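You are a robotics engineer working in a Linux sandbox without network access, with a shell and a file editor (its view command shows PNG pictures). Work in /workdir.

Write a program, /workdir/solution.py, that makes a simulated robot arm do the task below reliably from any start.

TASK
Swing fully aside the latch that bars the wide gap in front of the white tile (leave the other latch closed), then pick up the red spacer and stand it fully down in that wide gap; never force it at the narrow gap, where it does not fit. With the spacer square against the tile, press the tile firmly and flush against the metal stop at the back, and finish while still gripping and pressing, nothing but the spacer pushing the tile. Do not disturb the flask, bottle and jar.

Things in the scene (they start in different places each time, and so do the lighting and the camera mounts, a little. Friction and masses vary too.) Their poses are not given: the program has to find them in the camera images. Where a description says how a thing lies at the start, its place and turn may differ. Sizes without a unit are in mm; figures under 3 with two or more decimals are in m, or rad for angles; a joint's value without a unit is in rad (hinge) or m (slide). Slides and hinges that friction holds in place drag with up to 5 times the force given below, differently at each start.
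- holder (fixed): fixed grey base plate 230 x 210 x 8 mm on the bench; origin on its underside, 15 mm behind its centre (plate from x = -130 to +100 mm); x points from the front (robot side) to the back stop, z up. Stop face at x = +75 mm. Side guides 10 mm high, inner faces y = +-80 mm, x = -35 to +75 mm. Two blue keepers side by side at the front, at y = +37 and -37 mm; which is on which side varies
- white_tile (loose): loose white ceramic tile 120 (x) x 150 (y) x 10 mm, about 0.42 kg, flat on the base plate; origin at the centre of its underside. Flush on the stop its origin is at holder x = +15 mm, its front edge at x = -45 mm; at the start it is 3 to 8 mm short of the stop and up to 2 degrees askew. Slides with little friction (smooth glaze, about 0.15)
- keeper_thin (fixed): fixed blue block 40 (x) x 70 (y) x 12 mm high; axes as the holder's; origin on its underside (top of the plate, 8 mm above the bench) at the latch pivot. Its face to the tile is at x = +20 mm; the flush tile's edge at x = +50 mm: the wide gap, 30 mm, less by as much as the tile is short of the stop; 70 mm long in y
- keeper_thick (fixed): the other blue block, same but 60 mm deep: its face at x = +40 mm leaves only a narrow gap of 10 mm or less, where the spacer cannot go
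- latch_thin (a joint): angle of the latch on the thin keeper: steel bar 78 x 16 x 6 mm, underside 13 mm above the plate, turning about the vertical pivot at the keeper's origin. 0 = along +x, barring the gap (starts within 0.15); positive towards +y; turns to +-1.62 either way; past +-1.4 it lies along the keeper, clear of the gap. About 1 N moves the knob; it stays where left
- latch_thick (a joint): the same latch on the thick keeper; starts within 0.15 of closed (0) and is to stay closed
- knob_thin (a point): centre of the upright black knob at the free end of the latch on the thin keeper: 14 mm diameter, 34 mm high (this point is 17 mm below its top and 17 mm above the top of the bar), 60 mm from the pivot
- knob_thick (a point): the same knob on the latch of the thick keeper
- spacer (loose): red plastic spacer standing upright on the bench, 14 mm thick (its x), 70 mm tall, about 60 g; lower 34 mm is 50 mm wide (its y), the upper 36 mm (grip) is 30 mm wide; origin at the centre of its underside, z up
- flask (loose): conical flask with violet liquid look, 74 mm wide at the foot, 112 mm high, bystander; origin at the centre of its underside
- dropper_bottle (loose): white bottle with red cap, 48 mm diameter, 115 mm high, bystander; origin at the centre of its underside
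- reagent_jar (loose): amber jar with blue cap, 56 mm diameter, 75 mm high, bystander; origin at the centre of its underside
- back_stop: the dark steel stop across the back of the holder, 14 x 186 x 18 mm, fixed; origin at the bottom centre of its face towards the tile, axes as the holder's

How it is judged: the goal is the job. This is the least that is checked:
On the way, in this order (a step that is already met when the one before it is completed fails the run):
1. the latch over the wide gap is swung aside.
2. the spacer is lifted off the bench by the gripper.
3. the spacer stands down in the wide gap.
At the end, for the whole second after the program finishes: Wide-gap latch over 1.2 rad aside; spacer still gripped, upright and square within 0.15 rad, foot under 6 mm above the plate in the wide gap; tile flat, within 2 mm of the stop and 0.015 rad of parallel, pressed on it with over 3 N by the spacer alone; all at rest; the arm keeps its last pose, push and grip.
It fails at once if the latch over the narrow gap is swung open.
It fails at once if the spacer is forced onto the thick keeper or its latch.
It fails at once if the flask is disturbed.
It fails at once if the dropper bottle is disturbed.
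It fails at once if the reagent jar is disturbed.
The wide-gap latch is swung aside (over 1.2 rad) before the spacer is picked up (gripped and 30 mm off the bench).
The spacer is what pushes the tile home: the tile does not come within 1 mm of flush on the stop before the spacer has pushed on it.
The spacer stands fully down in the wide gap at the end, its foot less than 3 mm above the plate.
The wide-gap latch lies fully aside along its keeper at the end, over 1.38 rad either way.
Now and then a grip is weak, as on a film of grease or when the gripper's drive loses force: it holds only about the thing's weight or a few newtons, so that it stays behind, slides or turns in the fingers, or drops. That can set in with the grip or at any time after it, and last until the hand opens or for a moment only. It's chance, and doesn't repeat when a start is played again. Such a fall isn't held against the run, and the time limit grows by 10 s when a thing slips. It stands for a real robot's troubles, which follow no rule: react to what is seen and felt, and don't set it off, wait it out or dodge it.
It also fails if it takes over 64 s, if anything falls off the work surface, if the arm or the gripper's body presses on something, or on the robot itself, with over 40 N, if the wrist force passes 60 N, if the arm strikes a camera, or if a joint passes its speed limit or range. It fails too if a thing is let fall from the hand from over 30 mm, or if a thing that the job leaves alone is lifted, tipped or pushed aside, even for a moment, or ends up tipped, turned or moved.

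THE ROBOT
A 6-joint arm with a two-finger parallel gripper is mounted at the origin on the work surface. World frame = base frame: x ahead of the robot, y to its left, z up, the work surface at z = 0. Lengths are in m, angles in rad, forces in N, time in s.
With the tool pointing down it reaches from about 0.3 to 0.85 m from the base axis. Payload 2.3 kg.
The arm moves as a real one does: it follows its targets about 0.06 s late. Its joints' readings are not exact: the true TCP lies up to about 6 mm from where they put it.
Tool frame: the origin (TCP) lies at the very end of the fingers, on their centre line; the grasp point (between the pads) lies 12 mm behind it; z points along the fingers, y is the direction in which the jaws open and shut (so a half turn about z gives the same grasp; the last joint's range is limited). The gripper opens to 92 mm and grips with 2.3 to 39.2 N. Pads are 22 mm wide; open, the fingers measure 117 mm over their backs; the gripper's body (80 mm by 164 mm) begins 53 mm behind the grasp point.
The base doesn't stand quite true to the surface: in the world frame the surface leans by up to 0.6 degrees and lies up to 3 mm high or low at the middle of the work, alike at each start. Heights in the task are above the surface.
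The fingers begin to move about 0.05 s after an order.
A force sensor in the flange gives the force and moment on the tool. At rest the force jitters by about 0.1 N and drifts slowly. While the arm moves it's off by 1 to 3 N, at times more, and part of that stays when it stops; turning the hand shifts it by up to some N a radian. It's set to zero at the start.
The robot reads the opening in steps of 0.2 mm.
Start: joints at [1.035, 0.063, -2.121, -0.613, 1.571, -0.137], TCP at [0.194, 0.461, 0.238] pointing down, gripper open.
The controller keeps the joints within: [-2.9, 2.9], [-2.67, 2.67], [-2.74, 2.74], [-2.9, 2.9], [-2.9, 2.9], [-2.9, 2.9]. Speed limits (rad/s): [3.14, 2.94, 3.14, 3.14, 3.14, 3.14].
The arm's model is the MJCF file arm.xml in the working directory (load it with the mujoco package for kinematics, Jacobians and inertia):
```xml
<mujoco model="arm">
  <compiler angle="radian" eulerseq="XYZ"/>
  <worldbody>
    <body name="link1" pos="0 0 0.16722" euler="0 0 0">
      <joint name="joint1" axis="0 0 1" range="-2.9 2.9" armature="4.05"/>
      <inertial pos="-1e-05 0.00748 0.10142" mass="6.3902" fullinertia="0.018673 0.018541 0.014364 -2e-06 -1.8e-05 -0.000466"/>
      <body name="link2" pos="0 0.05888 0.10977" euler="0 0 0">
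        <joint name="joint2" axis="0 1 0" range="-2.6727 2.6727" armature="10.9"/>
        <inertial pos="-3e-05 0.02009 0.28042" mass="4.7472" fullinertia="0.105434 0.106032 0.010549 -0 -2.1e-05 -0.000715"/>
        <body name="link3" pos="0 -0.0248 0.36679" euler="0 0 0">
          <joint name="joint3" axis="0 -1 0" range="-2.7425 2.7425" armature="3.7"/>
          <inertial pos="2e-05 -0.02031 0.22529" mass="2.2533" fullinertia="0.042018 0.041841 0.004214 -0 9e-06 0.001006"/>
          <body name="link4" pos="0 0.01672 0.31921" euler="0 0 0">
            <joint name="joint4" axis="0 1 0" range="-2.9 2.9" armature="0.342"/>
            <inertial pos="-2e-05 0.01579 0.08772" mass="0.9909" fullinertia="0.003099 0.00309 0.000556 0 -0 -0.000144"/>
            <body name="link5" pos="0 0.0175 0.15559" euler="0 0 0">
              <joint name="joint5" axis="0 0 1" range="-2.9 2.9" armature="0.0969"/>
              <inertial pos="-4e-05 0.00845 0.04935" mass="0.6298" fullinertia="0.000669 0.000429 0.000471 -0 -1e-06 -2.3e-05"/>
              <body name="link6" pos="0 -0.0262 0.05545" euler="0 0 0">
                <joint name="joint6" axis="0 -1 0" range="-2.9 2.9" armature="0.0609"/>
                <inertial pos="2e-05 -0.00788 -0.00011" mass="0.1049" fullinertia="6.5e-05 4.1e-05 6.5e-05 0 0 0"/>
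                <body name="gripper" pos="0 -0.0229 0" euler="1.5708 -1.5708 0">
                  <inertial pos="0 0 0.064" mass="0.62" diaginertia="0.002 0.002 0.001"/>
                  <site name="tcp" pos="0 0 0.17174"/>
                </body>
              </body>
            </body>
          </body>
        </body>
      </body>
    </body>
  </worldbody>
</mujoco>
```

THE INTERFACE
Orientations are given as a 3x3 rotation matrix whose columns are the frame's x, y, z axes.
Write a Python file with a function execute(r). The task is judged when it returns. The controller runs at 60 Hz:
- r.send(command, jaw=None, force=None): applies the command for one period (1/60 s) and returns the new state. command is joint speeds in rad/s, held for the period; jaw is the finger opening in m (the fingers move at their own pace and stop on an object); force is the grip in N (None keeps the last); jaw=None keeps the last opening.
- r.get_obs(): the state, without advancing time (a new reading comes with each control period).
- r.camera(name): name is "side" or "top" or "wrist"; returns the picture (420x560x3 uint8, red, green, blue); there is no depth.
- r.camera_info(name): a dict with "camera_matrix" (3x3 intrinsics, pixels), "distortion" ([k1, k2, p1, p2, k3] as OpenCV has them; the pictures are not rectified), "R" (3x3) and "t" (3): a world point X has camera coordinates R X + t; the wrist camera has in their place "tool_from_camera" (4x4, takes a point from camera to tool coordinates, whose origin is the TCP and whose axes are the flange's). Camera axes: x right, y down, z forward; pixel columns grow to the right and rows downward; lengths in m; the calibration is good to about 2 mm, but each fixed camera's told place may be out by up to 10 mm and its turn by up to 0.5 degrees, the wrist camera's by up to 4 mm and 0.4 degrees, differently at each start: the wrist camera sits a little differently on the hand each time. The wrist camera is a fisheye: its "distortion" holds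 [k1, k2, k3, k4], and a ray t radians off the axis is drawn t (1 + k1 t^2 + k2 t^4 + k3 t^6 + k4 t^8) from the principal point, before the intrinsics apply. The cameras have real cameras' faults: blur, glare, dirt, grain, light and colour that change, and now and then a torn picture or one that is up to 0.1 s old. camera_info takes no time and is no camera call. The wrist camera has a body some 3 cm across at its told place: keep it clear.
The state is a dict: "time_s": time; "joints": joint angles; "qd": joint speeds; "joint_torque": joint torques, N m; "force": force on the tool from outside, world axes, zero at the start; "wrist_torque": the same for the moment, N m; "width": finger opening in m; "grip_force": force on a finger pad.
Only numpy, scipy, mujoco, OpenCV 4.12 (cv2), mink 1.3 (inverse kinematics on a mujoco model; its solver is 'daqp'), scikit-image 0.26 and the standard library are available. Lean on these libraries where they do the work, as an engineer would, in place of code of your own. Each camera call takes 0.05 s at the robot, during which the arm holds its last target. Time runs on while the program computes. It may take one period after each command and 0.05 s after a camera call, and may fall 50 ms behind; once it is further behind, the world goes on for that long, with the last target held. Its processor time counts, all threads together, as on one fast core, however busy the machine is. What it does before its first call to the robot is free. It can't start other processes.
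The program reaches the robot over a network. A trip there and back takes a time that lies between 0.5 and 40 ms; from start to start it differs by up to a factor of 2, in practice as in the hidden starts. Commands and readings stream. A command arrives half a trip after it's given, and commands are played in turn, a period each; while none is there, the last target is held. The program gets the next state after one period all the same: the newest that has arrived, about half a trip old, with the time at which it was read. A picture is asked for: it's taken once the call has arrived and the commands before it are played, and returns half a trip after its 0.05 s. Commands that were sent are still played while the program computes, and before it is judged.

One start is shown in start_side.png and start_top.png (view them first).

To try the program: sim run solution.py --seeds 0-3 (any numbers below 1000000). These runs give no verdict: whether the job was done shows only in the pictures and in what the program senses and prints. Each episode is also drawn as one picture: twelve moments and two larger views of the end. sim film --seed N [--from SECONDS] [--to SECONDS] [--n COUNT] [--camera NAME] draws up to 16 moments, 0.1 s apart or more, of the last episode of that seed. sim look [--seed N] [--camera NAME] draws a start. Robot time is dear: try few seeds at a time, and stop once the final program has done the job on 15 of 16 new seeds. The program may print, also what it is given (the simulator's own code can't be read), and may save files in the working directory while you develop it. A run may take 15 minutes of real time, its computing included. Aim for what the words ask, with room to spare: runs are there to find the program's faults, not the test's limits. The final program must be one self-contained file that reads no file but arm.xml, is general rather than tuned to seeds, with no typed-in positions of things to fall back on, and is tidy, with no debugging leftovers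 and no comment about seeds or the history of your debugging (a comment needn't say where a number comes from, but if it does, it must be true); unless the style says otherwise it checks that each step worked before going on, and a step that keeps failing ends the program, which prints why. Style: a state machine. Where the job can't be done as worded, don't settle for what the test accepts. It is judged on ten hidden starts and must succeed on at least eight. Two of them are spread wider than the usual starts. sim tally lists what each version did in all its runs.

```bash
cd /workdir; ls -la; sim --help; nproc; python -V
```

View /workdir/start_side.png

View /workdir/start_top.png

```text
total 728
drwxr-xr-x  3 agent agent   4096 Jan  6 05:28 .
drwxr-xr-x 23 root  root    4096 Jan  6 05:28 ..
-rw-r--r--  1 agent agent   2093 Jan  1  1970 arm.xml
drwxr-xr-x  2 agent agent   4096 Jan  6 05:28 pics
-rw-r--r--  1 agent agent 408118 Jan  1  1970 start_side.png
-rw-r--r--  1 agent agent 317281 Jan  1  1970 start_top.png
usage: sim [-h] {run,look,film,tally} ...

positional arguments:
  {run,look,film,tally}

options:
  -h, --help            show this help message and exit
4
Python 3.13.15
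```

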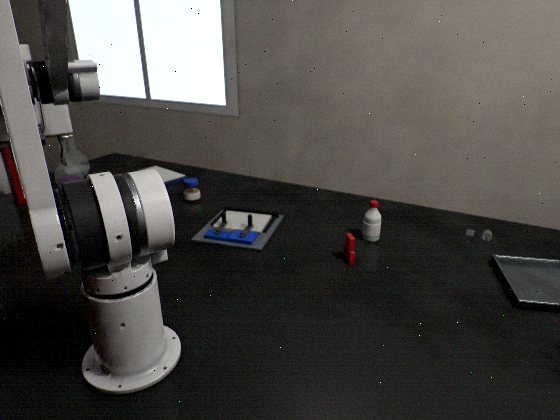

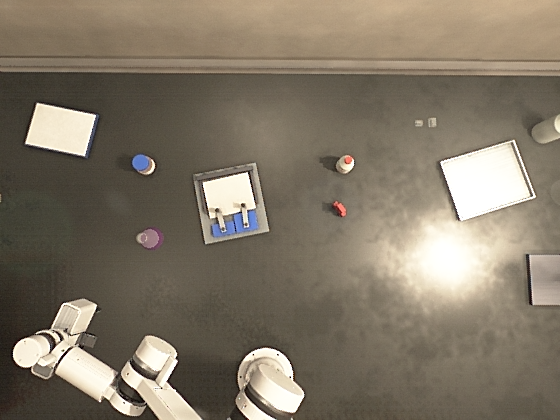

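```bash
cd /workdir; for c in run look film tally; do sim $c --help; done; ls pics; sim tally
```

```text
usage: sim run [-h] [--seeds SEEDS] [--film] program

positional arguments:
  program

options:
  -h, --help     show this help message and exit
  --seeds SEEDS
  --film
usage: sim look [-h] [--seed SEED] [--camera CAMERA]

options:
  -h, --help       show this help message and exit
  --seed SEED
  --camera CAMERA
usage: sim film [-h] [--seed SEED] [--from START] [--to STOP] [--n N]
                [--camera CAMERA]

options:
  -h, --help       show this help message and exit
  --seed SEED
  --from START
  --to STOP
  --n N
  --camera CAMERA
usage: sim tally [-h] [program]

positional arguments:
  program

options:
  -h, --help  show this help message and exit
no runs yet
```

```bash
cd /workdir; for s in 1 2 3 4 5 6; do sim look --seed $s --camera top; done; sim look --seed 1 --camera wrist; ls pics
```

```text
picture: /workdir/pics/look_1.png
picture: /workdir/pics/look_2.png
picture: /workdir/pics/look_3.png
picture: /workdir/pics/look_4.png
picture: /workdir/pics/look_5.png
picture: /workdir/pics/look_6.png
picture: /workdir/pics/look_7.png
look_1.png
look_2.png
look_3.png
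look_4.png
look_5.png
look_6.png
look_7.png
```

```bash
cd /workdir; python -c "
import cv2,numpy as np
im=[cv2.imread(f'pics/look_{i}.png') for i in range(1,8)]
print([i.shape for i in im])
cv2.imwrite('m.png',np.vstack([np.hstack(im[:3]),np.hstack(im[3:6])]))"
```

View /workdir/m.png

View /workdir/pics/look_7.png

```text
[(420, 560, 3), (420, 560, 3), (420, 560, 3), (420, 560, 3), (420, 560, 3), (420, 560, 3), (420, 560, 3)]
```

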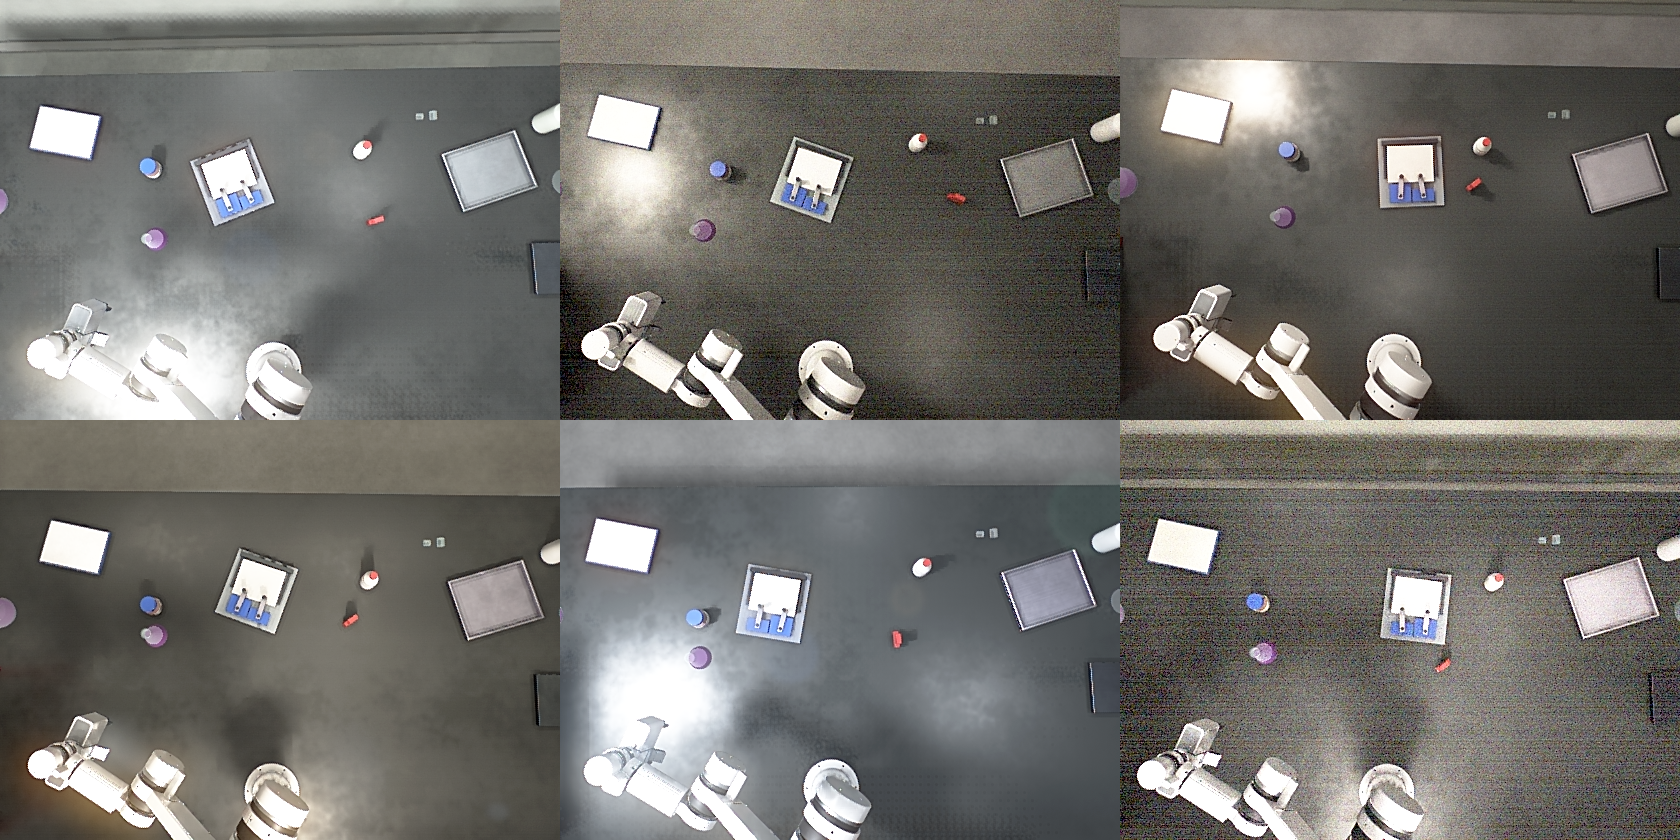

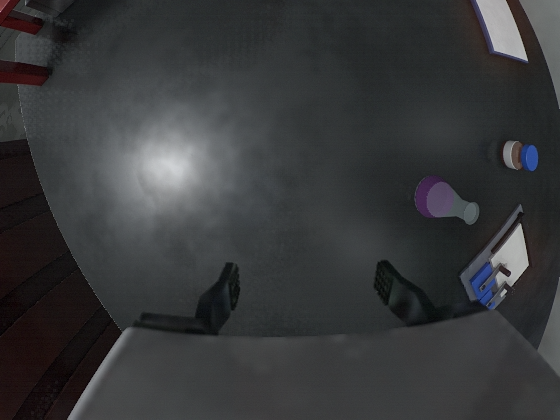

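```bash
cd /workdir; mkdir -p data; cat > dev/core.py <<'E'
import numpy as np, cv2, mujoco, mink
from scipy.spatial.transform import Rotation
DT=1/60
def pose(p,R=np.eye(3)):
    T=np.eye(4); T[:3,:3]=R; T[:3,3]=p; return T
def rot(v): return Rotation.from_rotvec(v).as_matrix()
def down(p,yaw): return pose(p,rot([0,0,yaw])@np.diag([1.,-1,-1]))
class Arm:
    def __init__(s,r):
        s.r=r; s.model=mujoco.MjModel.from_xml_path('arm.xml'); s.cfg=mink.Configuration(s.model)
        s.task=mink.FrameTask('tcp','site',1.0,0.3)
        s.obs=r.get_obs(); s.q=np.array(s.obs['joints']); s.log=[]
    def fk(s,q):
        s.cfg.update(q); return s.cfg.get_transform_frame_to_world('tcp','site').as_matrix()
    def ik(s,T,q,n=2):
        s.cfg.update(q); s.task.set_target(mink.SE3.from_matrix(T))
        for _ in range(n): s.cfg.integrate_inplace(mink.solve_ik(s.cfg,[s.task],1.0,'daqp',1e-8,limits=[]),1.0)
        return s.cfg.q.copy()
    def step(s,q=None,**k):
        v=np.zeros(6) if q is None else np.clip((q-s.q)/DT,-2.5,2.5)
        s.obs=s.r.send(v,**k); s.q=s.q+v*DT; s.log.append(dict(s.obs,q=s.q.copy()))
    def wait(s,t,**k):
        for _ in range(int(t*60)): s.step(**k)
    def move(s,T,t):
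        A=s.fk(s.q); w=Rotation.from_matrix(T[:3,:3]@A[:3,:3].T).as_rotvec(); n=int(t*60)
        for i in range(1,n+1):
            u=i/n; u=u**3*(10-15*u+6*u*u)
            s.step(s.ik(pose(A[:3,3]+u*(T[:3,3]-A[:3,3]),rot(w*u)@A[:3,:3]),s.q))
E
cat > dev/collect.py <<'E'
import sys,pickle,time; sys.path.insert(0,'/workdir/dev')
from core import *
def execute(r):
    a=Arm(r); D=dict(info={c:r.camera_info(c) for c in ['top','side','wrist']},shots=[])
    D['top']=[r.camera('top') for _ in range(2)]; D['side']=r.camera('side')
    I=D['info']['top']
    def bp(u,v,z):
        d=I['R'].T@np.linalg.solve(I['camera_matrix'],[u,v,1]); o=-I['R'].T@I['t']; return o+d*(z-o[2])/d[2]
    im=cv2.GaussianBlur(D['top'][0].astype(np.float32),(0,0),1.5)
    def big(m):
        m[:, :100]=0; m[:,450:]=0
        n,l,st,c=cv2.connectedComponentsWithStats(cv2.morphologyEx(m.astype(np.uint8),cv2.MORPH_CLOSE,np.ones((7,7)))); return c[1+np.argmax(st[1:,4])]
    k=bp(*big(im[...,2]-np.maximum(im[...,0],im[...,1])>40),0.02); s=bp(*big(im[...,0]-np.maximum(im[...,2],im[...,1])>50),0.04)
    print(k,s)
    def shot(n):
        a.wait(0.3); D['shots'].append(dict(name=n,img=r.camera('wrist'),T=a.fk(a.obs['joints']),width=a.obs['width']))
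    shot('start')
    a.step(jaw=0.035)
    a.move(down([k[0]+.02,k[1],0.16],0),2.2); shot('h0')
    a.move(down([k[0]+.02,k[1],0.09],0),.8); shot('h1')
    a.move(down([k[0]+.04,k[1],0.09],1.5),1.3); shot('h2')
    a.step(jaw=0.0)
    a.move(down([k[0]+.04,k[1],0.09],-1.5),2.4); shot('h3')
    a.step(jaw=0.05)
    a.move(down([k[0]+.04,k[1],0.15],-1.),.6)
    a.move(down([s[0],s[1],0.15],0),1.3); shot('s0')
    a.move(down([s[0],s[1],0.13],1.5),1.3); shot('s1')
    D['log']=a.log
    pickle.dump(D,open(f'data/c_{k[0]:.3f}_{k[1]:.3f}.pkl','wb'))
E
sim run dev/collect.py --seeds 1,2,6 || sim run dev/collect.py --seeds 1-3; ls data
```

```text
seed 1: ran (13.87 s)
  peaks (forces smoothed over 0.04 s; joint_speed as a share of its limit): {'wrist_N': 1.14, 'joint_speed': 0.79}
  printed:
    [0.52029955 0.12176387 0.02      ] [ 0.45556111 -0.3167134   0.04      ]
seed 2: ran (13.87 s)
  peaks (forces smoothed over 0.04 s; joint_speed as a share of its limit): {'wrist_N': 1.28, 'joint_speed': 0.79}
  printed:
    [0.54213064 0.09073107 0.02      ] [ 0.55540363 -0.41225033  0.04      ]
seed 6: ran (13.87 s)
  peaks (forces smoothed over 0.04 s; joint_speed as a share of its limit): {'wrist_N': 0.91, 'joint_speed': 0.74}
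  printed:
    [ 0.51056612 -0.09213653  0.02      ] [ 0.39506739 -0.18032914  0.04      ]
seed 1 drawn, picture: /workdir/pics/film_4_1.png
seed 2 drawn, picture: /workdir/pics/film_4_2.png
seed 6 drawn, picture: /workdir/pics/film_4_6.png
3 run
c_0.511_-0.092.pkl
c_0.520_0.122.pkl
c_0.542_0.091.pkl
```

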